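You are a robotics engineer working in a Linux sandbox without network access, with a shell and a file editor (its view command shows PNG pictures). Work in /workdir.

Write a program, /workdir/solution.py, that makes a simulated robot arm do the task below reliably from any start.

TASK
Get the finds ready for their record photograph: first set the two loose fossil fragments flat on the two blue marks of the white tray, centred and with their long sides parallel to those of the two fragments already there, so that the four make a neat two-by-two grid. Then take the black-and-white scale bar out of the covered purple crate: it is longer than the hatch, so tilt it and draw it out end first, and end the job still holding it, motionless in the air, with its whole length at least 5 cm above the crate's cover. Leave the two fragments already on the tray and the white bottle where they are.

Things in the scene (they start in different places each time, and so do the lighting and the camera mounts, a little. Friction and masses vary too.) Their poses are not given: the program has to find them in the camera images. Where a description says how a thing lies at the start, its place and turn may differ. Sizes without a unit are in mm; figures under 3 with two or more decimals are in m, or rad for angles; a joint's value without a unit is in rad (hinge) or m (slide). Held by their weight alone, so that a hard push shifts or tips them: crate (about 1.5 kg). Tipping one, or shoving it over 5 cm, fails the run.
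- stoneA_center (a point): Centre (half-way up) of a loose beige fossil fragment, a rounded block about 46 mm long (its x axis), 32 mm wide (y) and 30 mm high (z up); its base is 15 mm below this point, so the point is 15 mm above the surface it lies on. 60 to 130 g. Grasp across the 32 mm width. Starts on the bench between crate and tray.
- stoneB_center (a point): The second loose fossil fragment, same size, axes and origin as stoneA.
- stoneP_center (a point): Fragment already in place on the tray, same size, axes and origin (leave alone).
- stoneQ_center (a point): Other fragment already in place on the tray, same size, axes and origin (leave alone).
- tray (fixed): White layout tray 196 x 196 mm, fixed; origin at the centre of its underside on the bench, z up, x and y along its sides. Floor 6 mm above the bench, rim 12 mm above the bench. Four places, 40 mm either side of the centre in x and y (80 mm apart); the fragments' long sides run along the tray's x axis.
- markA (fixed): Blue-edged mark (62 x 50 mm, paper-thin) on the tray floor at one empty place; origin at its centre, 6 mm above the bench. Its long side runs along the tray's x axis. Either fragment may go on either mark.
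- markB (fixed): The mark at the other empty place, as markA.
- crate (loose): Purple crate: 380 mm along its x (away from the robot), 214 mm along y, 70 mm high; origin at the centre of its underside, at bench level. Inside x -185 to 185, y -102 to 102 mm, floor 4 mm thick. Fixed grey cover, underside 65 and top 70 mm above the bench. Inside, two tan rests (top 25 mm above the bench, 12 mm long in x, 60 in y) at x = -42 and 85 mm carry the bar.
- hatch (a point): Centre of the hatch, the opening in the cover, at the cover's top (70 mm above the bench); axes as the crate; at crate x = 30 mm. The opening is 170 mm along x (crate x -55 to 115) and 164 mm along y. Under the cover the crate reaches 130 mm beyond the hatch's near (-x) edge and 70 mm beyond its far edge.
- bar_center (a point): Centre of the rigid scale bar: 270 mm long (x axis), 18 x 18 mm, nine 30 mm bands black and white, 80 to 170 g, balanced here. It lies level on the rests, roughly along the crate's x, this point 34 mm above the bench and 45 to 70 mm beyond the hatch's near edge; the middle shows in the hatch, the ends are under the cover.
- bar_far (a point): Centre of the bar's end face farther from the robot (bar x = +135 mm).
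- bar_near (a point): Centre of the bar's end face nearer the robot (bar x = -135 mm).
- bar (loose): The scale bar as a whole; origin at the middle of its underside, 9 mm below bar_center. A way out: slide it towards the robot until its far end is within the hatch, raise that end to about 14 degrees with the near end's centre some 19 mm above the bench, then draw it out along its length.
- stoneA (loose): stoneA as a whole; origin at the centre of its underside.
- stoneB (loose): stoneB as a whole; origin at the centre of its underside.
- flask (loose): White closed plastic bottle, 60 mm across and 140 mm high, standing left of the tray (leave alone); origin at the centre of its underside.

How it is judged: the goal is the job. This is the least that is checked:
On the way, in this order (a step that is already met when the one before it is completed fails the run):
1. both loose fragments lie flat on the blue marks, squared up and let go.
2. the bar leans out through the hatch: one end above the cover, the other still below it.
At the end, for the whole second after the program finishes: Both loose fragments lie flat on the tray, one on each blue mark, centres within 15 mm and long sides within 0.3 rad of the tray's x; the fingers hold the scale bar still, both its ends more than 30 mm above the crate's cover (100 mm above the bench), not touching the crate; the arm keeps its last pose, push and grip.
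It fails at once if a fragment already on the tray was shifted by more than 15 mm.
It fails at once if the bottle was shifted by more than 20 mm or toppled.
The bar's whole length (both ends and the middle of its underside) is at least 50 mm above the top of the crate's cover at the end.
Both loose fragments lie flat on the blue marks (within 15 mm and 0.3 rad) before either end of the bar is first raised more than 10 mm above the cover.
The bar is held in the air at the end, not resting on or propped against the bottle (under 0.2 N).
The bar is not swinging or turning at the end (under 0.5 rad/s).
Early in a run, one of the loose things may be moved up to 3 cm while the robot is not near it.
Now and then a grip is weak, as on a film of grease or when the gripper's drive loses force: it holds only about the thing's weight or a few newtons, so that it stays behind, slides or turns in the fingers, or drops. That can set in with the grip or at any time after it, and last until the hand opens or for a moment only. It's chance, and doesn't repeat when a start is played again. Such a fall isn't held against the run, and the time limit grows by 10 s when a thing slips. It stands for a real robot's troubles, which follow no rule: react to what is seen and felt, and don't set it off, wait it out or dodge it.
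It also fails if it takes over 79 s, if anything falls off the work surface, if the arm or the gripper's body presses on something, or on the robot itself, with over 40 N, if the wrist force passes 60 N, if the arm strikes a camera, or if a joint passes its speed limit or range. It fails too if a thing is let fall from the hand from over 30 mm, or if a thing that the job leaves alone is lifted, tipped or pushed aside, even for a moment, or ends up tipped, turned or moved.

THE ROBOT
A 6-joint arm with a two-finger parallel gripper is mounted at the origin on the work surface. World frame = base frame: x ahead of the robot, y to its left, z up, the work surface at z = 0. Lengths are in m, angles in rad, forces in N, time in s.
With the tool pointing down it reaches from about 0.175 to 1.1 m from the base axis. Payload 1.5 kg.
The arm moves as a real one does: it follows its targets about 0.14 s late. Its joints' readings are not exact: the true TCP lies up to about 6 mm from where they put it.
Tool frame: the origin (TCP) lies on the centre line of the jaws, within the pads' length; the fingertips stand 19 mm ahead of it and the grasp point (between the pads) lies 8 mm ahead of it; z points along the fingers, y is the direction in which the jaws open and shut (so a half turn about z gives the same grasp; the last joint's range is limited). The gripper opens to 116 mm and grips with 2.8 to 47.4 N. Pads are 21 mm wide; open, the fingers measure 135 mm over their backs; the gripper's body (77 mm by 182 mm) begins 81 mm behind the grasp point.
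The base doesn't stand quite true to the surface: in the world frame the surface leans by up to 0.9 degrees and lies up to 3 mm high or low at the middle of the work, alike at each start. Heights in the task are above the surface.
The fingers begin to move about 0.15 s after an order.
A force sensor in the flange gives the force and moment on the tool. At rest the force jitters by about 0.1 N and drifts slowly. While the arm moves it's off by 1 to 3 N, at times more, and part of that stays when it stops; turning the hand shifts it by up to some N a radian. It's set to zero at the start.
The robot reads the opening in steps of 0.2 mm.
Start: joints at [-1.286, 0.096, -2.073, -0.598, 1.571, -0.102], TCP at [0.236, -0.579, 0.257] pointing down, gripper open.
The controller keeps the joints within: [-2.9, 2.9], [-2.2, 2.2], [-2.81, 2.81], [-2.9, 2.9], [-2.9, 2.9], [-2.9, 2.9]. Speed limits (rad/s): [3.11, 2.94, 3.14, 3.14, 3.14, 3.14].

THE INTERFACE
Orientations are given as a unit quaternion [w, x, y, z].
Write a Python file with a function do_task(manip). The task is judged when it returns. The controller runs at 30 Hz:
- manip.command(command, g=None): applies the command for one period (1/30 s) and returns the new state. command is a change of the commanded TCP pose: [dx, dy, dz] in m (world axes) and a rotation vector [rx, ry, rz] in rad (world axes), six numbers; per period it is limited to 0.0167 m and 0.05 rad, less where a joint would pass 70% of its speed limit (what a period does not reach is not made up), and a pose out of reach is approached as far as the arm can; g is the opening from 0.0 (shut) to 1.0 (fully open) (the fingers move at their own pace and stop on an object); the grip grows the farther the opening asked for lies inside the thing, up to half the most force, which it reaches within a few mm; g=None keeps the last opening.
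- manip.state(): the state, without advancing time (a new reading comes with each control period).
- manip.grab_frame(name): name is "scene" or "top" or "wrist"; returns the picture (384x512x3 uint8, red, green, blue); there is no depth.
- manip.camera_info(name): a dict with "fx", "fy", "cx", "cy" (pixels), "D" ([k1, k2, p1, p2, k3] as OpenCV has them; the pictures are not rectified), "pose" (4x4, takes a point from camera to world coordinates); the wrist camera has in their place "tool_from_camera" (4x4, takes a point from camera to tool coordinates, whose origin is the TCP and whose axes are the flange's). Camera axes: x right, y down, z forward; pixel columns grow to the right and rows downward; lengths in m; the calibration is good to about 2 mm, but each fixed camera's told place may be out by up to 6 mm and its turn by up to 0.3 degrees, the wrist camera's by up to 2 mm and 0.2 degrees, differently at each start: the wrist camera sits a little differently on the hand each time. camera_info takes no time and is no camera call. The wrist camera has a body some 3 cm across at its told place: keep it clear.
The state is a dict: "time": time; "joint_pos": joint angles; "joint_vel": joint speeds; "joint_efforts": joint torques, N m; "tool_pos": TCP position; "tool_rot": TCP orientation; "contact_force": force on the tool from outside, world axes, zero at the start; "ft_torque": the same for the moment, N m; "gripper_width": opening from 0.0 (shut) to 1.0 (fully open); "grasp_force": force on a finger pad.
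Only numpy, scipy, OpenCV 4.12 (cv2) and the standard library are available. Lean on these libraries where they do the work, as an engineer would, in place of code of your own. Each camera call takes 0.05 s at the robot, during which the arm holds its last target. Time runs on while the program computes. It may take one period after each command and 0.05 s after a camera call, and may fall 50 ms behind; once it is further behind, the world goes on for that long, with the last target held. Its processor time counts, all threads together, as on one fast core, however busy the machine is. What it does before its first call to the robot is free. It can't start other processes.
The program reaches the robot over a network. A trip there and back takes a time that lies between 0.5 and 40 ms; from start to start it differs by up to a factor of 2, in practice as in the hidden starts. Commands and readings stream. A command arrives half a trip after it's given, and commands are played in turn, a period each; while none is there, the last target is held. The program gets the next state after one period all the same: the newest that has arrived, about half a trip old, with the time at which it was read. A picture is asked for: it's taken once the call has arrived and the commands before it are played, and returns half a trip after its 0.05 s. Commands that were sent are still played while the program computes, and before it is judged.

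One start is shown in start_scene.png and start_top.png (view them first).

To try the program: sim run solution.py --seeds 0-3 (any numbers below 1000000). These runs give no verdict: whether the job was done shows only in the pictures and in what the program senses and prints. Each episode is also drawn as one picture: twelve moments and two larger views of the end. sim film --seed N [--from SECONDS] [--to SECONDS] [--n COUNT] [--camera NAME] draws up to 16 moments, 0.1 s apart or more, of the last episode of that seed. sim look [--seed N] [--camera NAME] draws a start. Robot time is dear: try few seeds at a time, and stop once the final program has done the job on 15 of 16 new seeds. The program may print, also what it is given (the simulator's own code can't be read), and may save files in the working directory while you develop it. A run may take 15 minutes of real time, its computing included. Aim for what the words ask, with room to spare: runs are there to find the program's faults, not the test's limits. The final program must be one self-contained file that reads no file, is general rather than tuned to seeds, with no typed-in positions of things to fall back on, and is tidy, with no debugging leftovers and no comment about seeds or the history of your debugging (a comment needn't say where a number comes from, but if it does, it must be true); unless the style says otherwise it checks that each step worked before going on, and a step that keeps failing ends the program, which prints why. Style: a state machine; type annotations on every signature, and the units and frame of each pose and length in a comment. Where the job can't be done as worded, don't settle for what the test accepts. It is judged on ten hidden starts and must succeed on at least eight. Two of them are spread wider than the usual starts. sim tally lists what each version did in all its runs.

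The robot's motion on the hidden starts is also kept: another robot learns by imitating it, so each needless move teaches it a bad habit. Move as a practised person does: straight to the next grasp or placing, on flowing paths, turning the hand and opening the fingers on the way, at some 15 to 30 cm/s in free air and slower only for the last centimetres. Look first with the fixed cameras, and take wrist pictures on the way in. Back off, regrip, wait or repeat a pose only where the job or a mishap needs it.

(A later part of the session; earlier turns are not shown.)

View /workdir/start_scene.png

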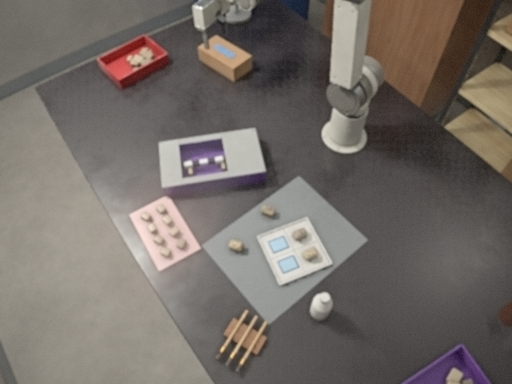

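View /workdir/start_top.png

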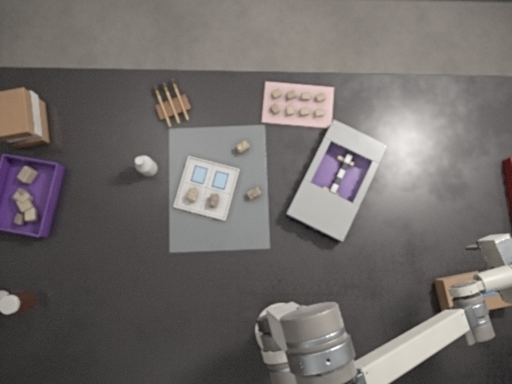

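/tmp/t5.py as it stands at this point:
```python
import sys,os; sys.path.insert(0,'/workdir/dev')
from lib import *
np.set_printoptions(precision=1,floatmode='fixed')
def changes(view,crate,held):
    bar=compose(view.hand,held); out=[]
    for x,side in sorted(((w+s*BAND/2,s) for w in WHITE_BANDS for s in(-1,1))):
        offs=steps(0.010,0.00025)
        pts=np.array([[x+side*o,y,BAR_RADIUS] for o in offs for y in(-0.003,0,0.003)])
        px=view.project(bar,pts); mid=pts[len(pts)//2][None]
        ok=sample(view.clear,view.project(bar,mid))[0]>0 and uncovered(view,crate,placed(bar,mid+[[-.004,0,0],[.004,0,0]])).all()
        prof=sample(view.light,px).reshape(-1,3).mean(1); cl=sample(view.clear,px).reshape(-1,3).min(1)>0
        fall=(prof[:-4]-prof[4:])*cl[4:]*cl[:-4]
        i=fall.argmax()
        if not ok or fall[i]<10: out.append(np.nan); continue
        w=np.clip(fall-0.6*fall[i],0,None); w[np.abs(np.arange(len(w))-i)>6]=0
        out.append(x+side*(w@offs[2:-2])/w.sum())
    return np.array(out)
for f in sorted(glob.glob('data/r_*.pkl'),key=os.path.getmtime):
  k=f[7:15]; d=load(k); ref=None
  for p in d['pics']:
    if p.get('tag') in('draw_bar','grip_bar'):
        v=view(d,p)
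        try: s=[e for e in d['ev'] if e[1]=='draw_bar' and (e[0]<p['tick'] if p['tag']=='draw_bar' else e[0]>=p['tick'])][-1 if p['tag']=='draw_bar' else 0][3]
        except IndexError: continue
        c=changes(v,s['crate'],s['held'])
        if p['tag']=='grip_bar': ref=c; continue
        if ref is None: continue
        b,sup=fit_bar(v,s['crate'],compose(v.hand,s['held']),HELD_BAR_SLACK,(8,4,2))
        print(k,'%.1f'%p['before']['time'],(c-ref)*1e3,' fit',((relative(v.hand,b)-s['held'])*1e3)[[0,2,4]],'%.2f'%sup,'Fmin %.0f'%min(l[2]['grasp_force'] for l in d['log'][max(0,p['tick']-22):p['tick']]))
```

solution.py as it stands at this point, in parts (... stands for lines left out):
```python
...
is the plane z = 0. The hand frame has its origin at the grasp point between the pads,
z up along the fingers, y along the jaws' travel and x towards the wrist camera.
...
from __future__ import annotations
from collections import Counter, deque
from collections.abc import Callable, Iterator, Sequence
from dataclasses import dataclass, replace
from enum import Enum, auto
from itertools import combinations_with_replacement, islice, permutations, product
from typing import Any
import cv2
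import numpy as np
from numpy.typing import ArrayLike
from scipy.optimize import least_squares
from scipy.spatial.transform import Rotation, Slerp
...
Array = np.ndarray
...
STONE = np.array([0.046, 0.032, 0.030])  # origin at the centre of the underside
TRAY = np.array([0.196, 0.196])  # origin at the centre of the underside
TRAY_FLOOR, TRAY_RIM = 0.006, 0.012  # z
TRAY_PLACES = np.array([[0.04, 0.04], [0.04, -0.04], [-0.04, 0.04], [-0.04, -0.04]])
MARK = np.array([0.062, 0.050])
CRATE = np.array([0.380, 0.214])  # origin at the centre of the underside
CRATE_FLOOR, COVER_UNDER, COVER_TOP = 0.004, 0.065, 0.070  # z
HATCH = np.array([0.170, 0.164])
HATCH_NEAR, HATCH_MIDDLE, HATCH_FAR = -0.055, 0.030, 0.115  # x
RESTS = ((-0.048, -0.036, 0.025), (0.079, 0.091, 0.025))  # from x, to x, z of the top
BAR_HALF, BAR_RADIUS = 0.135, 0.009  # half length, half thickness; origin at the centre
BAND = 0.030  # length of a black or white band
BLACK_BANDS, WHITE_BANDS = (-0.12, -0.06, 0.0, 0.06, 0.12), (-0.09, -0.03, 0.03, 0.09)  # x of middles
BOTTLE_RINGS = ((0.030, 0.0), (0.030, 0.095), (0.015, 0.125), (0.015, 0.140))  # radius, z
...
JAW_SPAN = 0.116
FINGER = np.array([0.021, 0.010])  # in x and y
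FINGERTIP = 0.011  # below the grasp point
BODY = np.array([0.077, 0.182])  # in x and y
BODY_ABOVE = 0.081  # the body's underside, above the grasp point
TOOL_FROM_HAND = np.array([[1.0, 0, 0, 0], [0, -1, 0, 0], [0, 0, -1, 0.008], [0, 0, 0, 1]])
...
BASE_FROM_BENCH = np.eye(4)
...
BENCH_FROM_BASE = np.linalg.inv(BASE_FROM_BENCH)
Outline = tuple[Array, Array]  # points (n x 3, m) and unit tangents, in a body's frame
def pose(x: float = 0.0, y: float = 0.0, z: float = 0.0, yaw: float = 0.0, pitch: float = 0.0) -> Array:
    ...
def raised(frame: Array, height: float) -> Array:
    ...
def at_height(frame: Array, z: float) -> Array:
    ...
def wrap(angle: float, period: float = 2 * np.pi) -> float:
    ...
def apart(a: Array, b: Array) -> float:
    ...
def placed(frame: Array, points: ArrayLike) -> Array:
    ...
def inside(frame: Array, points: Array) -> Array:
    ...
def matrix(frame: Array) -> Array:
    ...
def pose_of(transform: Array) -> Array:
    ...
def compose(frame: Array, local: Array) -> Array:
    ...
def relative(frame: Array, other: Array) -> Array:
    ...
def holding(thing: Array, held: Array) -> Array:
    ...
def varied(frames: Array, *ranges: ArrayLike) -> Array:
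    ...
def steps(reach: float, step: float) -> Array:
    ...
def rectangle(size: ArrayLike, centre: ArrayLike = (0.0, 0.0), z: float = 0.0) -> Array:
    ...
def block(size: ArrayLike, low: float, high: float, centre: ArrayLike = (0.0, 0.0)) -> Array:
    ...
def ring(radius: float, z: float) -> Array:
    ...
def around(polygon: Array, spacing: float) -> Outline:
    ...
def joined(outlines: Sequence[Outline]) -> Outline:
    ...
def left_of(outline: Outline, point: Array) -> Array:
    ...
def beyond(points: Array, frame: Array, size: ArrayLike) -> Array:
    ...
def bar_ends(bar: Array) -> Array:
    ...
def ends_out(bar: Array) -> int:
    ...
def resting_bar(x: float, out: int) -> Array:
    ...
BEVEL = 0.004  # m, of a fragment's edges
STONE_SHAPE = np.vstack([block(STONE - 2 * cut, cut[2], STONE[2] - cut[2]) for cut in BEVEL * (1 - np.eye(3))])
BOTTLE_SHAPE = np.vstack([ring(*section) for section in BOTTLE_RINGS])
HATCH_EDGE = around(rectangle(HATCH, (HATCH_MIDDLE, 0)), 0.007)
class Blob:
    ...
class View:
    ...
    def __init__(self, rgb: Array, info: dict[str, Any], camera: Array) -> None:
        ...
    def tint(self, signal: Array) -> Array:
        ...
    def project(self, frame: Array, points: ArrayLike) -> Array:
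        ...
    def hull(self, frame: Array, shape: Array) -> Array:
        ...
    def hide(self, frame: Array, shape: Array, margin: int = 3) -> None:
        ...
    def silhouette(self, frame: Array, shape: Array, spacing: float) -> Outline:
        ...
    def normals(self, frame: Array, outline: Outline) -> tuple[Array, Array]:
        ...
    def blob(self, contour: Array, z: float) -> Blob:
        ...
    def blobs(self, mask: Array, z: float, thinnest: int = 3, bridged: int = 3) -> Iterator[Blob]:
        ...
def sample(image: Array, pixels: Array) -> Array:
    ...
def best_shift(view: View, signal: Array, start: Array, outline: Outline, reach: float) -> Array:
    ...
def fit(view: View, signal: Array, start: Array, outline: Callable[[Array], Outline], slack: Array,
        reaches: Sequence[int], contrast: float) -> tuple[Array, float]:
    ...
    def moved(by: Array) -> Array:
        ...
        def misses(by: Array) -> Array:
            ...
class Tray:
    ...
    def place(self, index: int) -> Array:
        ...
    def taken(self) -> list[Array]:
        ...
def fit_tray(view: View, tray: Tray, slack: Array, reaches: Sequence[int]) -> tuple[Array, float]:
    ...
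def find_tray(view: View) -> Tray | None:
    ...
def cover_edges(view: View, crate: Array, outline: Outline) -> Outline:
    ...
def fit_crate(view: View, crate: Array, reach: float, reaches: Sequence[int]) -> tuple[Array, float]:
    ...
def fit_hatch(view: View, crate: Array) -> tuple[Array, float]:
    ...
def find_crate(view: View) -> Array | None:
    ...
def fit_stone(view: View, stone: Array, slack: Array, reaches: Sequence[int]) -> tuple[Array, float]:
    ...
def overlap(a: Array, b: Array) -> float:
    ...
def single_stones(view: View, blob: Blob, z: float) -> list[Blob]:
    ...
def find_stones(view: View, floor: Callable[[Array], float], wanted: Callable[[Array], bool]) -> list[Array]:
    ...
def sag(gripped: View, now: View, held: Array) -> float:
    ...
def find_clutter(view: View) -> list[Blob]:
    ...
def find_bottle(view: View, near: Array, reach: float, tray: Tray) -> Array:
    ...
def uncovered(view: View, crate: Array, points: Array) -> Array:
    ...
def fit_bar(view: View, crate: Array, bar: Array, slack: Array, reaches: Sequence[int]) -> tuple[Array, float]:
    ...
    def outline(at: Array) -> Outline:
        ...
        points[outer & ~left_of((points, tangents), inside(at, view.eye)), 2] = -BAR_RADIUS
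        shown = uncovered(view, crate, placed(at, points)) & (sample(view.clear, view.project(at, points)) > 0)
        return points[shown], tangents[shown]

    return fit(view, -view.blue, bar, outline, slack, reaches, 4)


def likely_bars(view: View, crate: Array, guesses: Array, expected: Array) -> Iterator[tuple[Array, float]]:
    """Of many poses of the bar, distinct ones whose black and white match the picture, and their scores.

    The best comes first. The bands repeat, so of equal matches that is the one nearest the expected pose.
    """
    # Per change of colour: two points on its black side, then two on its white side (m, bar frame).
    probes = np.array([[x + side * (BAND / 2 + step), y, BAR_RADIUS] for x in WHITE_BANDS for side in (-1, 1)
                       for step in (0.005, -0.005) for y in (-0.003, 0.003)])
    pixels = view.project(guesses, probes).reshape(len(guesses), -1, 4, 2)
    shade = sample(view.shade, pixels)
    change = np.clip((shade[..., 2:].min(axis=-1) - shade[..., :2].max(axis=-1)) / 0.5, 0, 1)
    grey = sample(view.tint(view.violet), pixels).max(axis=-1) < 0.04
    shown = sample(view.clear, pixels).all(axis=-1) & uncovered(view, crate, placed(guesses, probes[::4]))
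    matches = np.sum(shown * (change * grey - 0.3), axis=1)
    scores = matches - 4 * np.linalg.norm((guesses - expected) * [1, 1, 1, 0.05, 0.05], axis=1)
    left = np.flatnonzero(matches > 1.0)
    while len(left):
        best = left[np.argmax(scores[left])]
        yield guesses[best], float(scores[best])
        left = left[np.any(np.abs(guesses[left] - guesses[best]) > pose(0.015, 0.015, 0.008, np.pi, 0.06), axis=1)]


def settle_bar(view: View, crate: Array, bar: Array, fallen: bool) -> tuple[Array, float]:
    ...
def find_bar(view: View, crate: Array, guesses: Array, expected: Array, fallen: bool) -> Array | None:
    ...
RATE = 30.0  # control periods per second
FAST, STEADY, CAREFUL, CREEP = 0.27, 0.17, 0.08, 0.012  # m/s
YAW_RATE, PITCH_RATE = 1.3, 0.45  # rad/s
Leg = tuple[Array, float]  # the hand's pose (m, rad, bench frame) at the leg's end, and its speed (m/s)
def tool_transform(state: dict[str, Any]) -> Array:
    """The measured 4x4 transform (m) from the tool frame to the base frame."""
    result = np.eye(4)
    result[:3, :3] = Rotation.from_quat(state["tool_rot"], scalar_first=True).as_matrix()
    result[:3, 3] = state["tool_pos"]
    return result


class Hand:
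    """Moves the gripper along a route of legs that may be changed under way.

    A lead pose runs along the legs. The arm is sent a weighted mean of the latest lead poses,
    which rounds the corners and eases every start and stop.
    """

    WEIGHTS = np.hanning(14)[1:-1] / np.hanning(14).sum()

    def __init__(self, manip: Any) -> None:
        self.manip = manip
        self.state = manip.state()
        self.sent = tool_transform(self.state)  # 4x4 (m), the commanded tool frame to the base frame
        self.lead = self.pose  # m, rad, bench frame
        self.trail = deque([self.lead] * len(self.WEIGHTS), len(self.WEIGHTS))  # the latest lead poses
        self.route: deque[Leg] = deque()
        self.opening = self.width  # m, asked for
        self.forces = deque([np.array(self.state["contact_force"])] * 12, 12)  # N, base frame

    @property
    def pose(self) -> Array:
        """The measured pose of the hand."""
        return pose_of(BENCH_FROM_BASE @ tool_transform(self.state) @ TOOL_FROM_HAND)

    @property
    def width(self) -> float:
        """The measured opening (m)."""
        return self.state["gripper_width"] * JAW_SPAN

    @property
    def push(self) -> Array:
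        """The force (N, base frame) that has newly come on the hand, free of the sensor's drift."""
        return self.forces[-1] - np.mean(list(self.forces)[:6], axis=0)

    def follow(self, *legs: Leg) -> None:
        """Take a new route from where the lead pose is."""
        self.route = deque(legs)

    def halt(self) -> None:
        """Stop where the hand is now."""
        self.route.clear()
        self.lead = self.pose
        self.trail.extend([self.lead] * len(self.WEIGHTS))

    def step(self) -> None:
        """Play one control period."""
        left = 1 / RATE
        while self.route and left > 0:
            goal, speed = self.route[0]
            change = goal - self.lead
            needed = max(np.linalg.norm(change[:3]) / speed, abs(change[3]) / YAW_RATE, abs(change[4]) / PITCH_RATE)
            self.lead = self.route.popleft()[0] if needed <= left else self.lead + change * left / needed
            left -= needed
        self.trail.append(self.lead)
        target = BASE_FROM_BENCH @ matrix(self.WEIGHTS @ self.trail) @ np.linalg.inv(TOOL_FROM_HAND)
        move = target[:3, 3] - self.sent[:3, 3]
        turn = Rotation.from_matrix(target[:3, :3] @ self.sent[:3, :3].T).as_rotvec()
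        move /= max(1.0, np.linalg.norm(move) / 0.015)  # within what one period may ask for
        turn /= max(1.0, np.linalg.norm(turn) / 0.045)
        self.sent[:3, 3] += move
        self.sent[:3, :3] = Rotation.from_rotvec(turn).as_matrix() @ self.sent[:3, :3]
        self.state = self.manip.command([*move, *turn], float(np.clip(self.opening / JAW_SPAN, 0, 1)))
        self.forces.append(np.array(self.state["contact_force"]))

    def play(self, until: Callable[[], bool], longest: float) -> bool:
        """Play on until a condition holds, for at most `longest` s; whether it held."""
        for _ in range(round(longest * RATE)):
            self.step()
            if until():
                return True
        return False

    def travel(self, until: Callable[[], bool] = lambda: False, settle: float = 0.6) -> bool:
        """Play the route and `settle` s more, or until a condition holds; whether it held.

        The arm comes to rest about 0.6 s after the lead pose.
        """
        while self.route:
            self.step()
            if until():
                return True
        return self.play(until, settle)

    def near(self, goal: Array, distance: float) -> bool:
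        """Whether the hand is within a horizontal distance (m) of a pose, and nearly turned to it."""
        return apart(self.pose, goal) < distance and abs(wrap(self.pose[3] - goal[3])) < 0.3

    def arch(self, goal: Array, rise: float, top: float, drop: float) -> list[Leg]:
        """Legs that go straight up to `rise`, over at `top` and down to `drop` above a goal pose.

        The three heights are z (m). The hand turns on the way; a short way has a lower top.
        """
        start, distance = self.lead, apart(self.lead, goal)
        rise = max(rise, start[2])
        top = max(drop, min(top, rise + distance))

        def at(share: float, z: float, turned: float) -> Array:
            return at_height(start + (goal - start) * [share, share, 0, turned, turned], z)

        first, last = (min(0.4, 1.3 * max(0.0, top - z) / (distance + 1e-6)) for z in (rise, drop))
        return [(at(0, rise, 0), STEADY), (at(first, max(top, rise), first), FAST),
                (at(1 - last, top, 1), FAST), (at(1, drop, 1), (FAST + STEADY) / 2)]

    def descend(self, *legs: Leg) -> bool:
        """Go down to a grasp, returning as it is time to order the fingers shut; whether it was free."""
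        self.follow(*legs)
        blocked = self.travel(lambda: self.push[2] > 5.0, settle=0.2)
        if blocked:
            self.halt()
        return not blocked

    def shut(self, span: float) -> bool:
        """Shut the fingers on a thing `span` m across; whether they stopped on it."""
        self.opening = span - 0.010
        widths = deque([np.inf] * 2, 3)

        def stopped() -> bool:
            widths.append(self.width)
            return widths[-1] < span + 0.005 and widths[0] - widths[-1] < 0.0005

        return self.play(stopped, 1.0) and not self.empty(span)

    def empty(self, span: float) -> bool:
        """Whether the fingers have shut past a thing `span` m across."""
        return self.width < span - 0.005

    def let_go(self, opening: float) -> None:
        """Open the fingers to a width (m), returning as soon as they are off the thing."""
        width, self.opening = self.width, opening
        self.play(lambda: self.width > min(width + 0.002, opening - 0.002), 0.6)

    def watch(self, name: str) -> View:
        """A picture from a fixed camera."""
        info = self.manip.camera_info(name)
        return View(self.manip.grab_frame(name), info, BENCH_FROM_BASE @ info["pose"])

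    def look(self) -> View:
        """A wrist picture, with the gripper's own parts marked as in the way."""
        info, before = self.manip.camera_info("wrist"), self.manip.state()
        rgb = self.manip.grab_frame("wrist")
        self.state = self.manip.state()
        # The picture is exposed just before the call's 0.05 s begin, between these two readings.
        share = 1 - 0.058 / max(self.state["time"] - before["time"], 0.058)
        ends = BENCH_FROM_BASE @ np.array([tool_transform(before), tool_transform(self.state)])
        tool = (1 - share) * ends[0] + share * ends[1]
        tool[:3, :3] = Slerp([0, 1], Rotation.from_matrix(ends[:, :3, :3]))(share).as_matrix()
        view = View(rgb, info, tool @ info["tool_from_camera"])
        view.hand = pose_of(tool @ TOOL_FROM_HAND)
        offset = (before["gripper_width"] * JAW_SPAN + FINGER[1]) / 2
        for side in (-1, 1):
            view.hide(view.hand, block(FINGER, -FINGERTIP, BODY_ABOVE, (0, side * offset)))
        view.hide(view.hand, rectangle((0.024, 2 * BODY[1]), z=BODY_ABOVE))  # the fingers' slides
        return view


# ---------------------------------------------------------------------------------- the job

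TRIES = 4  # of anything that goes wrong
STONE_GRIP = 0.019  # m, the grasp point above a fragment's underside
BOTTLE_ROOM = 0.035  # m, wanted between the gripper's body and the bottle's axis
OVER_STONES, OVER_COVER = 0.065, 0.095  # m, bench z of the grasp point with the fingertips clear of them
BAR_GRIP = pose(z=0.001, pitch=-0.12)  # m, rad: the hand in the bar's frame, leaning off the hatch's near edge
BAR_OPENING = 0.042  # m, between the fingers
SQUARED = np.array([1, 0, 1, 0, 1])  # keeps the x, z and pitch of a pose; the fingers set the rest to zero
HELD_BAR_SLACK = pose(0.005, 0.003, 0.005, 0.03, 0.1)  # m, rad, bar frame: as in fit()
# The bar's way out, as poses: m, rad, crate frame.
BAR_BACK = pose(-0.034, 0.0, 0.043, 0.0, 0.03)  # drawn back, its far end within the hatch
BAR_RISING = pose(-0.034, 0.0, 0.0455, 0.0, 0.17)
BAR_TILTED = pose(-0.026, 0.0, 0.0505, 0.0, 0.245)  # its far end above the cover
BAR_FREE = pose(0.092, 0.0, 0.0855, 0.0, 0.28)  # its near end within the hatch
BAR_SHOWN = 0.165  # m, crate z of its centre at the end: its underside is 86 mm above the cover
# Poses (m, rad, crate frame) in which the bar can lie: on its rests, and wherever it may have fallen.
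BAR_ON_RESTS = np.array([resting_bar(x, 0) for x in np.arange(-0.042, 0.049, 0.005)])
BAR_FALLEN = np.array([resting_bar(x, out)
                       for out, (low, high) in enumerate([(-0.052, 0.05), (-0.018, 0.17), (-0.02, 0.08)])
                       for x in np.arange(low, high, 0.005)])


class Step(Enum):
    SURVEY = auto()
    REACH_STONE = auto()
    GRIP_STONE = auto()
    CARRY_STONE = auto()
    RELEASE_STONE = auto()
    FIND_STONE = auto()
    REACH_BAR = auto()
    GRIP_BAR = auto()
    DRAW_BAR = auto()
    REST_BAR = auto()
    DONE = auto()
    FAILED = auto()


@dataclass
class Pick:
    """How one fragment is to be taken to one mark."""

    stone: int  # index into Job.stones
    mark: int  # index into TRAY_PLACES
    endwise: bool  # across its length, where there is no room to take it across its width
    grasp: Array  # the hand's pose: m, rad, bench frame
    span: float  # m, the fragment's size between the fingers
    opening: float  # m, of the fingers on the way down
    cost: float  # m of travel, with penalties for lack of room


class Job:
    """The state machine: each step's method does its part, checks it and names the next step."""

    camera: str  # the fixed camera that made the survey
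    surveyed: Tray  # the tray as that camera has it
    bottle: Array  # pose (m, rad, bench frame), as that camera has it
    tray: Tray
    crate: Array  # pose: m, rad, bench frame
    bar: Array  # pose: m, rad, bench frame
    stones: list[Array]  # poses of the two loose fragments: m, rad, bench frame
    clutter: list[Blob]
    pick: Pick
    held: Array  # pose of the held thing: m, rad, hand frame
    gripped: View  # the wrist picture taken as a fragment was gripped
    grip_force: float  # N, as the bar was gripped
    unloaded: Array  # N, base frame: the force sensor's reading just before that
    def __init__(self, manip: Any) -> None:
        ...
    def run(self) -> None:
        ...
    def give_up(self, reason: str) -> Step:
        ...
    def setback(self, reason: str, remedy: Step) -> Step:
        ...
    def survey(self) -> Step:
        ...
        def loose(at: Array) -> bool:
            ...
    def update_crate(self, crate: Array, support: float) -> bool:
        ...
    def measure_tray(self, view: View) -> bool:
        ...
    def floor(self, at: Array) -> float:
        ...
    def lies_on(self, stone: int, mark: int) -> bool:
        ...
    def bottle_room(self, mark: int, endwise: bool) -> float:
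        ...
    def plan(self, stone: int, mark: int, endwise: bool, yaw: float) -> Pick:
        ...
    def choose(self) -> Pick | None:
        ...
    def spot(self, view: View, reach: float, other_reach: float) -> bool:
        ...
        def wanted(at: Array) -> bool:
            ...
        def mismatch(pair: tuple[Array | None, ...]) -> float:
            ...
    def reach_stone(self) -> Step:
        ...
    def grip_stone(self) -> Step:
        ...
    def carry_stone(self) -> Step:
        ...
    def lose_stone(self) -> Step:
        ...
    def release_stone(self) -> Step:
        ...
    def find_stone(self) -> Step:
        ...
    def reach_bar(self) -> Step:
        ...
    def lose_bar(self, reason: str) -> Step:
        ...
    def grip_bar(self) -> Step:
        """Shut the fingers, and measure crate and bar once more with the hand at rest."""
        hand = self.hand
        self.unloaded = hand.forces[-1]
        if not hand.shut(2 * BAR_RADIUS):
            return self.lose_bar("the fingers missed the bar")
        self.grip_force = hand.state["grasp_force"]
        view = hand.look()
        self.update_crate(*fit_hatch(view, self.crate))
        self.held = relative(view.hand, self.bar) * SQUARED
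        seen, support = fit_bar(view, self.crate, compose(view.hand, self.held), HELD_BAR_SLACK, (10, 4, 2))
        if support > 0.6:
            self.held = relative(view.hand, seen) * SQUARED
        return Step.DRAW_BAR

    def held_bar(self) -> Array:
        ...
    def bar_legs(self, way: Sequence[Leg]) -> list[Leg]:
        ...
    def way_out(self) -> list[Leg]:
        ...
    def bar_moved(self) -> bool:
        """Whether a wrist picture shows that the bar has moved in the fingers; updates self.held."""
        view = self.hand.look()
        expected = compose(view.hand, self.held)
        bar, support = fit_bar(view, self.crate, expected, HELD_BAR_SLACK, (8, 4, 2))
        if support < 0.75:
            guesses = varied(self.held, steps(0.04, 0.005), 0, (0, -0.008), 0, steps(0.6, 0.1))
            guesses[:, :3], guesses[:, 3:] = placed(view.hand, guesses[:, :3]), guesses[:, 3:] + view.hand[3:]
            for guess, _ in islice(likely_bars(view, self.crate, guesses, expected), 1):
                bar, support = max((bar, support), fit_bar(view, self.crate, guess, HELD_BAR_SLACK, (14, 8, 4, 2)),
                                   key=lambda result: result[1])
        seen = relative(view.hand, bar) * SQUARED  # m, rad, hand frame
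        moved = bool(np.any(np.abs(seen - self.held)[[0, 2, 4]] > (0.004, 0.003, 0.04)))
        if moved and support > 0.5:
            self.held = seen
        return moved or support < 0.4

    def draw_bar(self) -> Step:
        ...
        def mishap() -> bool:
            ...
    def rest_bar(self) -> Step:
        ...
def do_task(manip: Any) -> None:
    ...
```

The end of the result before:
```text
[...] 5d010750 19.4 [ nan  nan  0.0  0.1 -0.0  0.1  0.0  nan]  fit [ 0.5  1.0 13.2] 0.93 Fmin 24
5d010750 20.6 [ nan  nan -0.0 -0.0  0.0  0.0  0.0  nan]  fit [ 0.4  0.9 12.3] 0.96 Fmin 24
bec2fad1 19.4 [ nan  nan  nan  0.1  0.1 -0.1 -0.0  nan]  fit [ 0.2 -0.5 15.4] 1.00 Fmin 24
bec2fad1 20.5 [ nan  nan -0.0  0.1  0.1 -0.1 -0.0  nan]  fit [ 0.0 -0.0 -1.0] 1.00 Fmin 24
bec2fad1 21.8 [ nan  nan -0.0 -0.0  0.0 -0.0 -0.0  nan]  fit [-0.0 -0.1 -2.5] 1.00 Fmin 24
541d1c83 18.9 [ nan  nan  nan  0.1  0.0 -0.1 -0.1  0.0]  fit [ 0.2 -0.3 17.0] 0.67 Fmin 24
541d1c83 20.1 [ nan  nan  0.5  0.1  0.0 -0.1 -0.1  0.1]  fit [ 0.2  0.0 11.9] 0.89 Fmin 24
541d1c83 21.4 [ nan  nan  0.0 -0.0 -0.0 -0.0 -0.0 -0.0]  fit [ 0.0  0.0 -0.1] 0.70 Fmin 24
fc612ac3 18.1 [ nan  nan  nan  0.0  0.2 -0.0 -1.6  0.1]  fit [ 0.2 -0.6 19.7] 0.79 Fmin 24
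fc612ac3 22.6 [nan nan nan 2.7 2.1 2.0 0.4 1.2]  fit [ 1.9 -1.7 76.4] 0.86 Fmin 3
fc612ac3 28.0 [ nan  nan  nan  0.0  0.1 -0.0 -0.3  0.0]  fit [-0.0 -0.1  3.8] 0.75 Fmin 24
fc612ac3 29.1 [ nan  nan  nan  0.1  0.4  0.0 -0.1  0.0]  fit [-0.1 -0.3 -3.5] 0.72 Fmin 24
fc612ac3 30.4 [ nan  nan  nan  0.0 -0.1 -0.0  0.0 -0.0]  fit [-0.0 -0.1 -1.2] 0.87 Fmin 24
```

```bash
cd /workdir && cat > /tmp/e4.py <<'E'
exec(open('dev/ed.py').read())
rep('''def likely_bars(''','''def band_changes(view: View, crate: Array, bar: Array) -> Array:
    """How far (m, along the bar) each change of colour shows from its place; NaN where none is seen."""
    offsets = steps(0.006, 0.00025)  # m, from the white side to the black
    points = np.array([[x + side * (BAND / 2 + offset), 0.0, BAR_RADIUS]  # m, bar frame
                       for x in WHITE_BANDS for side in (-1, 1) for offset in offsets])
    pixels = view.project(bar, points)
    light = sample(view.light, pixels).reshape(-1, len(offsets))
    shown = (sample(view.clear, pixels) * uncovered(view, crate, placed(bar, points))).reshape(light.shape)
    falls = (light[:, :-4] - light[:, 4:]) * shown[:, :-4] * shown[:, 4:]
    steepest = falls.max(axis=1)
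    peaks = np.maximum(falls - 0.6 * steepest[:, None], 0)
    return np.where(steepest > 10, peaks @ offsets[2:-2] / (peaks.sum(axis=1) + 1e-9), np.nan)


def likely_bars(''')
rep('''    grip_force: float  # N, as the bar was gripped
''','''    bands: Array  # m: the band_changes() of the bar as it was gripped
    grip_force: float  # N, as the bar was gripped
''')
rep('''            self.held = relative(view.hand, seen) * SQUARED
        return Step.DRAW_BAR''','''            self.held = relative(view.hand, seen) * SQUARED
        self.bands = band_changes(view, self.crate, compose(view.hand, self.held))
        return Step.DRAW_BAR''')
rep('''        expected = compose(view.hand, self.held)
''','''        expected = compose(view.hand, self.held)  # m, rad, bench frame
        if np.count_nonzero(np.abs(band_changes(view, self.crate, expected) - self.bands) < 0.0003) >= 3:
            return False  # three points that stay put fix its x, z and pitch
''')
save()
E
python3 /tmp/e4.py
sed -e 's/c=changes(v,s\[.crate.\],s\[.held.\])/c=band_changes(v,s["crate"],compose(v.hand,s["held"]))/' -e "s/(c-ref)\*1e3,/(c-ref)*1e3,np.count_nonzero(np.abs(c-ref)<.0003),/" /tmp/t5.py > /tmp/t6.py; python3 -W error /tmp/t6.py 2>&1 | cut -c1-100
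```

```text
Exception ignored in: <_io.FileIO name='/workdir/data/r_7478b23b.pkl' mode='rb' closefd=True>
Traceback (most recent call last):
  File "/workdir/dev/lib.py", line 4, in load
    def load(k): return pickle.load(open('/workdir/data/r_%s.pkl'%k,'rb'))
ResourceWarning: unclosed file <_io.BufferedReader name='/workdir/data/r_7478b23b.pkl'>
Exception ignored in: <_io.FileIO name='/workdir/data/r_c63bb72d.pkl' mode='rb' closefd=True>
Traceback (most recent call last):
  File "/workdir/dev/lib.py", line 4, in load
    def load(k): return pickle.load(open('/workdir/data/r_%s.pkl'%k,'rb'))
ResourceWarning: unclosed file <_io.BufferedReader name='/workdir/data/r_c63bb72d.pkl'>
Exception ignored in: <_io.FileIO name='/workdir/data/r_e100c000.pkl' mode='rb' closefd=True>
Traceback (most recent call last):
  File "/workdir/dev/lib.py", line 4, in load
    def load(k): return pickle.load(open('/workdir/data/r_%s.pkl'%k,'rb'))
ResourceWarning: unclosed file <_io.BufferedReader name='/workdir/data/r_e100c000.pkl'>
Exception ignored in: <_io.FileIO name='/workdir/data/r_6df487a2.pkl' mode='rb' closefd=True>
Traceback (most recent call last):
  File "/workdir/dev/lib.py", line 4, in load
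    def load(k): return pickle.load(open('/workdir/data/r_%s.pkl'%k,'rb'))
ResourceWarning: unclosed file <_io.BufferedReader name='/workdir/data/r_6df487a2.pkl'>
Exception ignored in: <_io.FileIO name='/workdir/data/r_2bc8ddf2.pkl' mode='rb' closefd=True>
Traceback (most recent call last):
  File "/workdir/dev/lib.py", line 4, in load
    def load(k): return pickle.load(open('/workdir/data/r_%s.pkl'%k,'rb'))
ResourceWarning: unclosed file <_io.BufferedReader name='/workdir/data/r_2bc8ddf2.pkl'>
Exception ignored in: <_io.FileIO name='/workdir/data/r_414a48d0.pkl' mode='rb' closefd=True>
Traceback (most recent call last):
  File "/workdir/dev/lib.py", line 4, in load
    def load(k): return pickle.load(open('/workdir/data/r_%s.pkl'%k,'rb'))
ResourceWarning: unclosed file <_io.BufferedReader name='/workdir/data/r_414a48d0.pkl'>
Exception ignored in: <_io.FileIO name='/workdir/data/r_4b8617a2.pkl' mode='rb' closefd=True>
Traceback (most recent call last):
  File "/workdir/dev/lib.py", line 4, in load
    def load(k): return pickle.load(open('/workdir/data/r_%s.pkl'%k,'rb'))
ResourceWarning: unclosed file <_io.BufferedReader name='/workdir/data/r_4b8617a2.pkl'>
Exception ignored in: <_io.FileIO name='/workdir/data/r_ce82254c.pkl' mode='rb' closefd=True>
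Traceback (most recent call last):
  File "/workdir/dev/lib.py", line 4, in load
    def load(k): return pickle.load(open('/workdir/data/r_%s.pkl'%k,'rb'))
ResourceWarning: unclosed file <_io.BufferedReader name='/workdir/data/r_ce82254c.pkl'>
Exception ignored in: <_io.FileIO name='/workdir/data/r_a6f4f7a3.pkl' mode='rb' closefd=True>
Traceback (most recent call last):
  File "/workdir/dev/lib.py", line 4, in load
    def load(k): return pickle.load(open('/workdir/data/r_%s.pkl'%k,'rb'))
ResourceWarning: unclosed file <_io.BufferedReader name='/workdir/data/r_a6f4f7a3.pkl'>
Exception ignored in: <_io.FileIO name='/workdir/data/r_c73088b1.pkl' mode='rb' closefd=True>
Traceback (most recent call last):
  File "/workdir/dev/lib.py", line 4, in load
    def load(k): return pickle.load(open('/workdir/data/r_%s.pkl'%k,'rb'))
ResourceWarning: unclosed file <_io.BufferedReader name='/workdir/data/r_c73088b1.pkl'>
Exception ignored in: <_io.FileIO name='/workdir/data/r_b252d22e.pkl' mode='rb' closefd=True>
Traceback (most recent call last):
  File "/workdir/dev/lib.py", line 4, in load
    def load(k): return pickle.load(open('/workdir/data/r_%s.pkl'%k,'rb'))
ResourceWarning: unclosed file <_io.BufferedReader name='/workdir/data/r_b252d22e.pkl'>
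Exception ignored in: <_io.FileIO name='/workdir/data/r_836caac3.pkl' mode='rb' closefd=True>
Traceback (most recent call last):
  File "/workdir/dev/lib.py", line 4, in load
    def load(k): return pickle.load(open('/workdir/data/r_%s.pkl'%k,'rb'))
ResourceWarning: unclosed file <_io.BufferedReader name='/workdir/data/r_836caac3.pkl'>
Exception ignored in: <_io.FileIO name='/workdir/data/r_28fa1b12.pkl' mode='rb' closefd=True>
Traceback (most recent call last):
  File "/workdir/dev/lib.py", line 4, in load
    def load(k): return pickle.load(open('/workdir/data/r_%s.pkl'%k,'rb'))
ResourceWarning: unclosed file <_io.BufferedReader name='/workdir/data/r_28fa1b12.pkl'>
Exception ignored in: <_io.FileIO name='/workdir/data/r_5d010750.pkl' mode='rb' closefd=True>
Traceback (most recent call last):
  File "/workdir/dev/lib.py", line 4, in load
    def load(k): return pickle.load(open('/workdir/data/r_%s.pkl'%k,'rb'))
ResourceWarning: unclosed file <_io.BufferedReader name='/workdir/data/r_5d010750.pkl'>
Exception ignored in: <_io.FileIO name='/workdir/data/r_bec2fad1.pkl' mode='rb' closefd=True>
Traceback (most recent call last):
  File "/workdir/dev/lib.py", line 4, in load
    def load(k): return pickle.load(open('/workdir/data/r_%s.pkl'%k,'rb'))
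ResourceWarning: unclosed file <_io.BufferedReader name='/workdir/data/r_bec2fad1.pkl'>
Exception ignored in: <_io.FileIO name='/workdir/data/r_541d1c83.pkl' mode='rb' closefd=True>
Traceback (most recent call last):
  File "/workdir/dev/lib.py", line 4, in load
    def load(k): return pickle.load(open('/workdir/data/r_%s.pkl'%k,'rb'))
ResourceWarning: unclosed file <_io.BufferedReader name='/workdir/data/r_541d1c83.pkl'>
Exception ignored in: <_io.FileIO name='/workdir/data/r_fc612ac3.pkl' mode='rb' closefd=True>
Traceback (most recent call last):
  File "/workdir/dev/lib.py", line 4, in load
    def load(k): return pickle.load(open('/workdir/data/r_%s.pkl'%k,'rb'))
ResourceWarning: unclosed file <_io.BufferedReader name='/workdir/data/r_fc612ac3.pkl'>
2bc8ddf2 17.2 [ nan  nan  nan  0.0  0.0  0.0 -0.1  0.0] 5  fit [-0.2 -3.0 16.2] 0.94 Fmin 24
2bc8ddf2 18.4 [ nan  nan -0.2  0.1 -0.1  0.0 -0.1  0.1] 6  fit [-0.3 -2.9  3.5] 0.93 Fmin 24
2bc8ddf2 19.7 [ nan  nan -0.0 -0.0 -0.0  0.0  0.0  0.1] 6  fit [-0.4 -2.8  5.1] 0.97 Fmin 24
414a48d0 22.9 [ nan  nan  nan  0.1 -0.0  0.0 -0.1  0.1] 5  fit [ 0.2 -0.4 11.7] 1.00 Fmin 24
414a48d0 24.1 [ nan  nan -0.2 -0.0 -0.1  0.0 -0.1  0.1] 6  fit [ 0.1 -0.1  0.4] 0.93 Fmin 24
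414a48d0 25.3 [ nan  nan -0.1 -0.0 -0.0  0.0  0.0  0.1] 6  fit [ 0.0 -0.0 -0.0] 0.95 Fmin 24
4b8617a2 18.3 [ nan  nan  nan  0.0  0.0  0.1 -0.0  0.1] 5  fit [ 0.2 -0.2 13.3] 1.00 Fmin 24
4b8617a2 19.5 [ nan  nan  0.2  0.1  0.0  0.1 -0.0  0.1] 6  fit [0.1 0.2 1.4] 1.00 Fmin 24
4b8617a2 20.8 [ nan  nan -0.1 -0.0 -0.0 -0.0  0.0  0.0] 6  fit [0.0 0.0 4.4] 0.98 Fmin 24
ce82254c 19.4 [ nan  nan  nan  0.2 -0.0  0.1 -0.0 -0.1] 5  fit [-0.6 -4.3  9.6] 1.00 Fmin 24
ce82254c 24.6 [ nan  nan  nan -0.1 -0.0  0.0 -0.0  0.1] 5  fit [-0.2 -2.7  9.5] 0.95 Fmin 24
ce82254c 25.8 [ nan  nan  nan  0.0  0.0  0.1 -0.0  0.1] 5  fit [-0.1 -2.7 11.2] 1.00 Fmin 24
ce82254c 27.1 [ nan  nan  nan -0.6  0.0 -0.1  0.0 -0.1] 4  fit [-0.4 -2.6  4.9] 0.99 Fmin 24
a6f4f7a3 26.1 [ nan  nan  nan  0.0  0.0  0.1 -0.0  2.8] 4  fit [ 0.0 -0.4  5.6] 1.00 Fmin 24
a6f4f7a3 27.3 [ nan  nan  nan  5.2 -4.5  2.3 -0.2  nan] 1  fit [ -0.1 -11.9   3.0] 0.74 Fmin 0
a6f4f7a3 32.2 [ nan  nan  nan -0.0 -0.0 -0.1  0.0 -0.0] 5  fit [-0.0 -0.1  0.1] 0.98 Fmin 24
a6f4f7a3 36.8 [ nan  nan  nan  0.2 -0.0  0.0 -0.0  0.0] 5  fit [ 0.1 -0.3  6.2] 1.00 Fmin 24
a6f4f7a3 38.0 [ nan  nan -0.1  0.1 -0.0  0.1 -0.0  0.1] 6  fit [ 0.0 -0.1 -3.1] 0.97 Fmin 24
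a6f4f7a3 39.2 [ nan  nan  0.0  0.3  0.0 -0.0  0.0 -0.0] 6  fit [-0.1 -0.1 -3.8] 0.97 Fmin 24
c73088b1 23.8 [ nan  nan  nan -0.2 -0.1  0.0 -0.0  nan] 4  fit [ 0.3  0.1 12.2] 0.94 Fmin 24
c73088b1 24.9 [ nan  nan -0.1  0.1 -0.1  0.0 -0.1  nan] 5  fit [0.2 0.3 4.2] 1.00 Fmin 24
c73088b1 35.6 [ nan  nan -0.1  0.1  0.3 -0.0  0.2 -0.0] 6  fit [-0.1 -0.0  0.2] 0.98 Fmin 24
b252d22e 16.6 [ nan  nan  nan -0.2 -0.0  0.0 -0.0  0.0] 5  fit [ 0.0 -0.0  0.5] 1.00 Fmin 24
b252d22e 17.8 [ nan  nan -0.1  0.2 -0.1  0.1 -0.0  0.1] 6  fit [ 0.0 -0.1 -0.8] 1.00 Fmin 24
b252d22e 19.1 [ nan  nan  0.0 -0.2  0.0  0.0 -0.0 -0.1] 6  fit [-0.1 -0.1 -2.7] 0.98 Fmin 10
b252d22e 25.1 [ nan  nan  0.0 -0.1  0.0 -0.0 -0.0 -0.0] 6  fit [-0.0 -0.1 -1.2] 1.00 Fmin 24
836caac3 16.8 [nan nan nan 0.0 0.7 0.0 0.2 0.0] 4  fit [ 0.2 -0.3 10.0] 0.98 Fmin 24
836caac3 17.9 [nan nan 0.1 0.1 0.8 0.0 0.3 0.1] 4  fit [ 0.0  0.1 -2.6] 0.88 Fmin 24
836caac3 19.2 [ nan  nan  0.0 -0.0  0.0 -0.0  0.0  0.0] 6  fit [-0.0 -0.1 -1.1] 1.00 Fmin 24
28fa1b12 17.4 [ nan  nan  nan -0.0  0.1  0.0 -0.1  0.1] 5  fit [ 0.2 -0.3 13.3] 1.00 Fmin 24
28fa1b12 18.6 [ nan  nan -0.2  0.0 -0.0  0.0 -0.2  0.1] 6  fit [ 0.1 -0.1 -1.0] 0.79 Fmin 24
28fa1b12 19.9 [ nan  nan  0.0 -0.0 -0.1 -0.0  0.0  0.1] 6  fit [ 0.0  0.0 -0.1] 0.93 Fmin 24
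5d010750 18.2 [ nan  nan  nan  0.1 -0.0  0.0 -0.0  nan] 4  fit [ 0.6  0.6 27.6] 1.00 Fmin 24
5d010750 19.4 [ nan  nan -0.0  0.1  0.0  0.1 -0.0  nan] 5  fit [ 0.5  1.0 13.2] 0.93 Fmin 24
5d010750 20.6 [ nan  nan  0.0 -0.0 -0.1  0.0 -0.0  nan] 5  fit [ 0.4  0.9 12.3] 0.96 Fmin 24
bec2fad1 19.4 [ nan  nan  nan  0.1 -0.2 -0.1  0.0  nan] 4  fit [ 0.2 -0.5 15.4] 1.00 Fmin 24
bec2fad1 20.5 [ nan  nan  0.0  0.1 -0.2 -0.1  0.0  nan] 5  fit [ 0.0 -0.0 -1.0] 1.00 Fmin 24
bec2fad1 21.8 [ nan  nan  0.0  0.0 -0.0 -0.0  0.0  nan] 5  fit [-0.0 -0.1 -2.5] 1.00 Fmin 24
541d1c83 18.9 [ nan  nan  nan  0.1 -0.0 -0.1  0.1  0.0] 5  fit [ 0.2 -0.3 17.0] 0.67 Fmin 24
541d1c83 20.1 [ nan  nan -0.4  0.1 -0.0 -0.1  0.1  0.1] 5  fit [ 0.2  0.0 11.9] 0.89 Fmin 24
541d1c83 21.4 [ nan  nan  0.0  0.0 -0.0 -0.0  0.0 -0.0] 6  fit [ 0.0  0.0 -0.1] 0.70 Fmin 24
fc612ac3 18.1 [ nan  nan  nan  0.0 -0.4 -0.0  0.4  0.1] 3  fit [ 0.2 -0.6 19.7] 0.79 Fmin 24
fc612ac3 22.6 [ nan  nan  nan  2.7 -2.1  2.0 -1.1  1.2] 0  fit [ 1.9 -1.7 76.4] 0.86 Fmin 3
fc612ac3 28.0 [ nan  nan  nan  0.0  0.1 -0.1  0.5  0.0] 4  fit [-0.0 -0.1  3.8] 0.75 Fmin 24
fc612ac3 29.1 [ nan  nan  nan  0.1 -0.5  0.1  0.1  0.0] 4  fit [-0.1 -0.3 -3.5] 0.72 Fmin 24
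fc612ac3 30.4 [ nan  nan  nan  0.0  0.0 -0.0 -0.1 -0.0] 5  fit [-0.0 -0.1 -1.2] 0.87 Fmin 24
```

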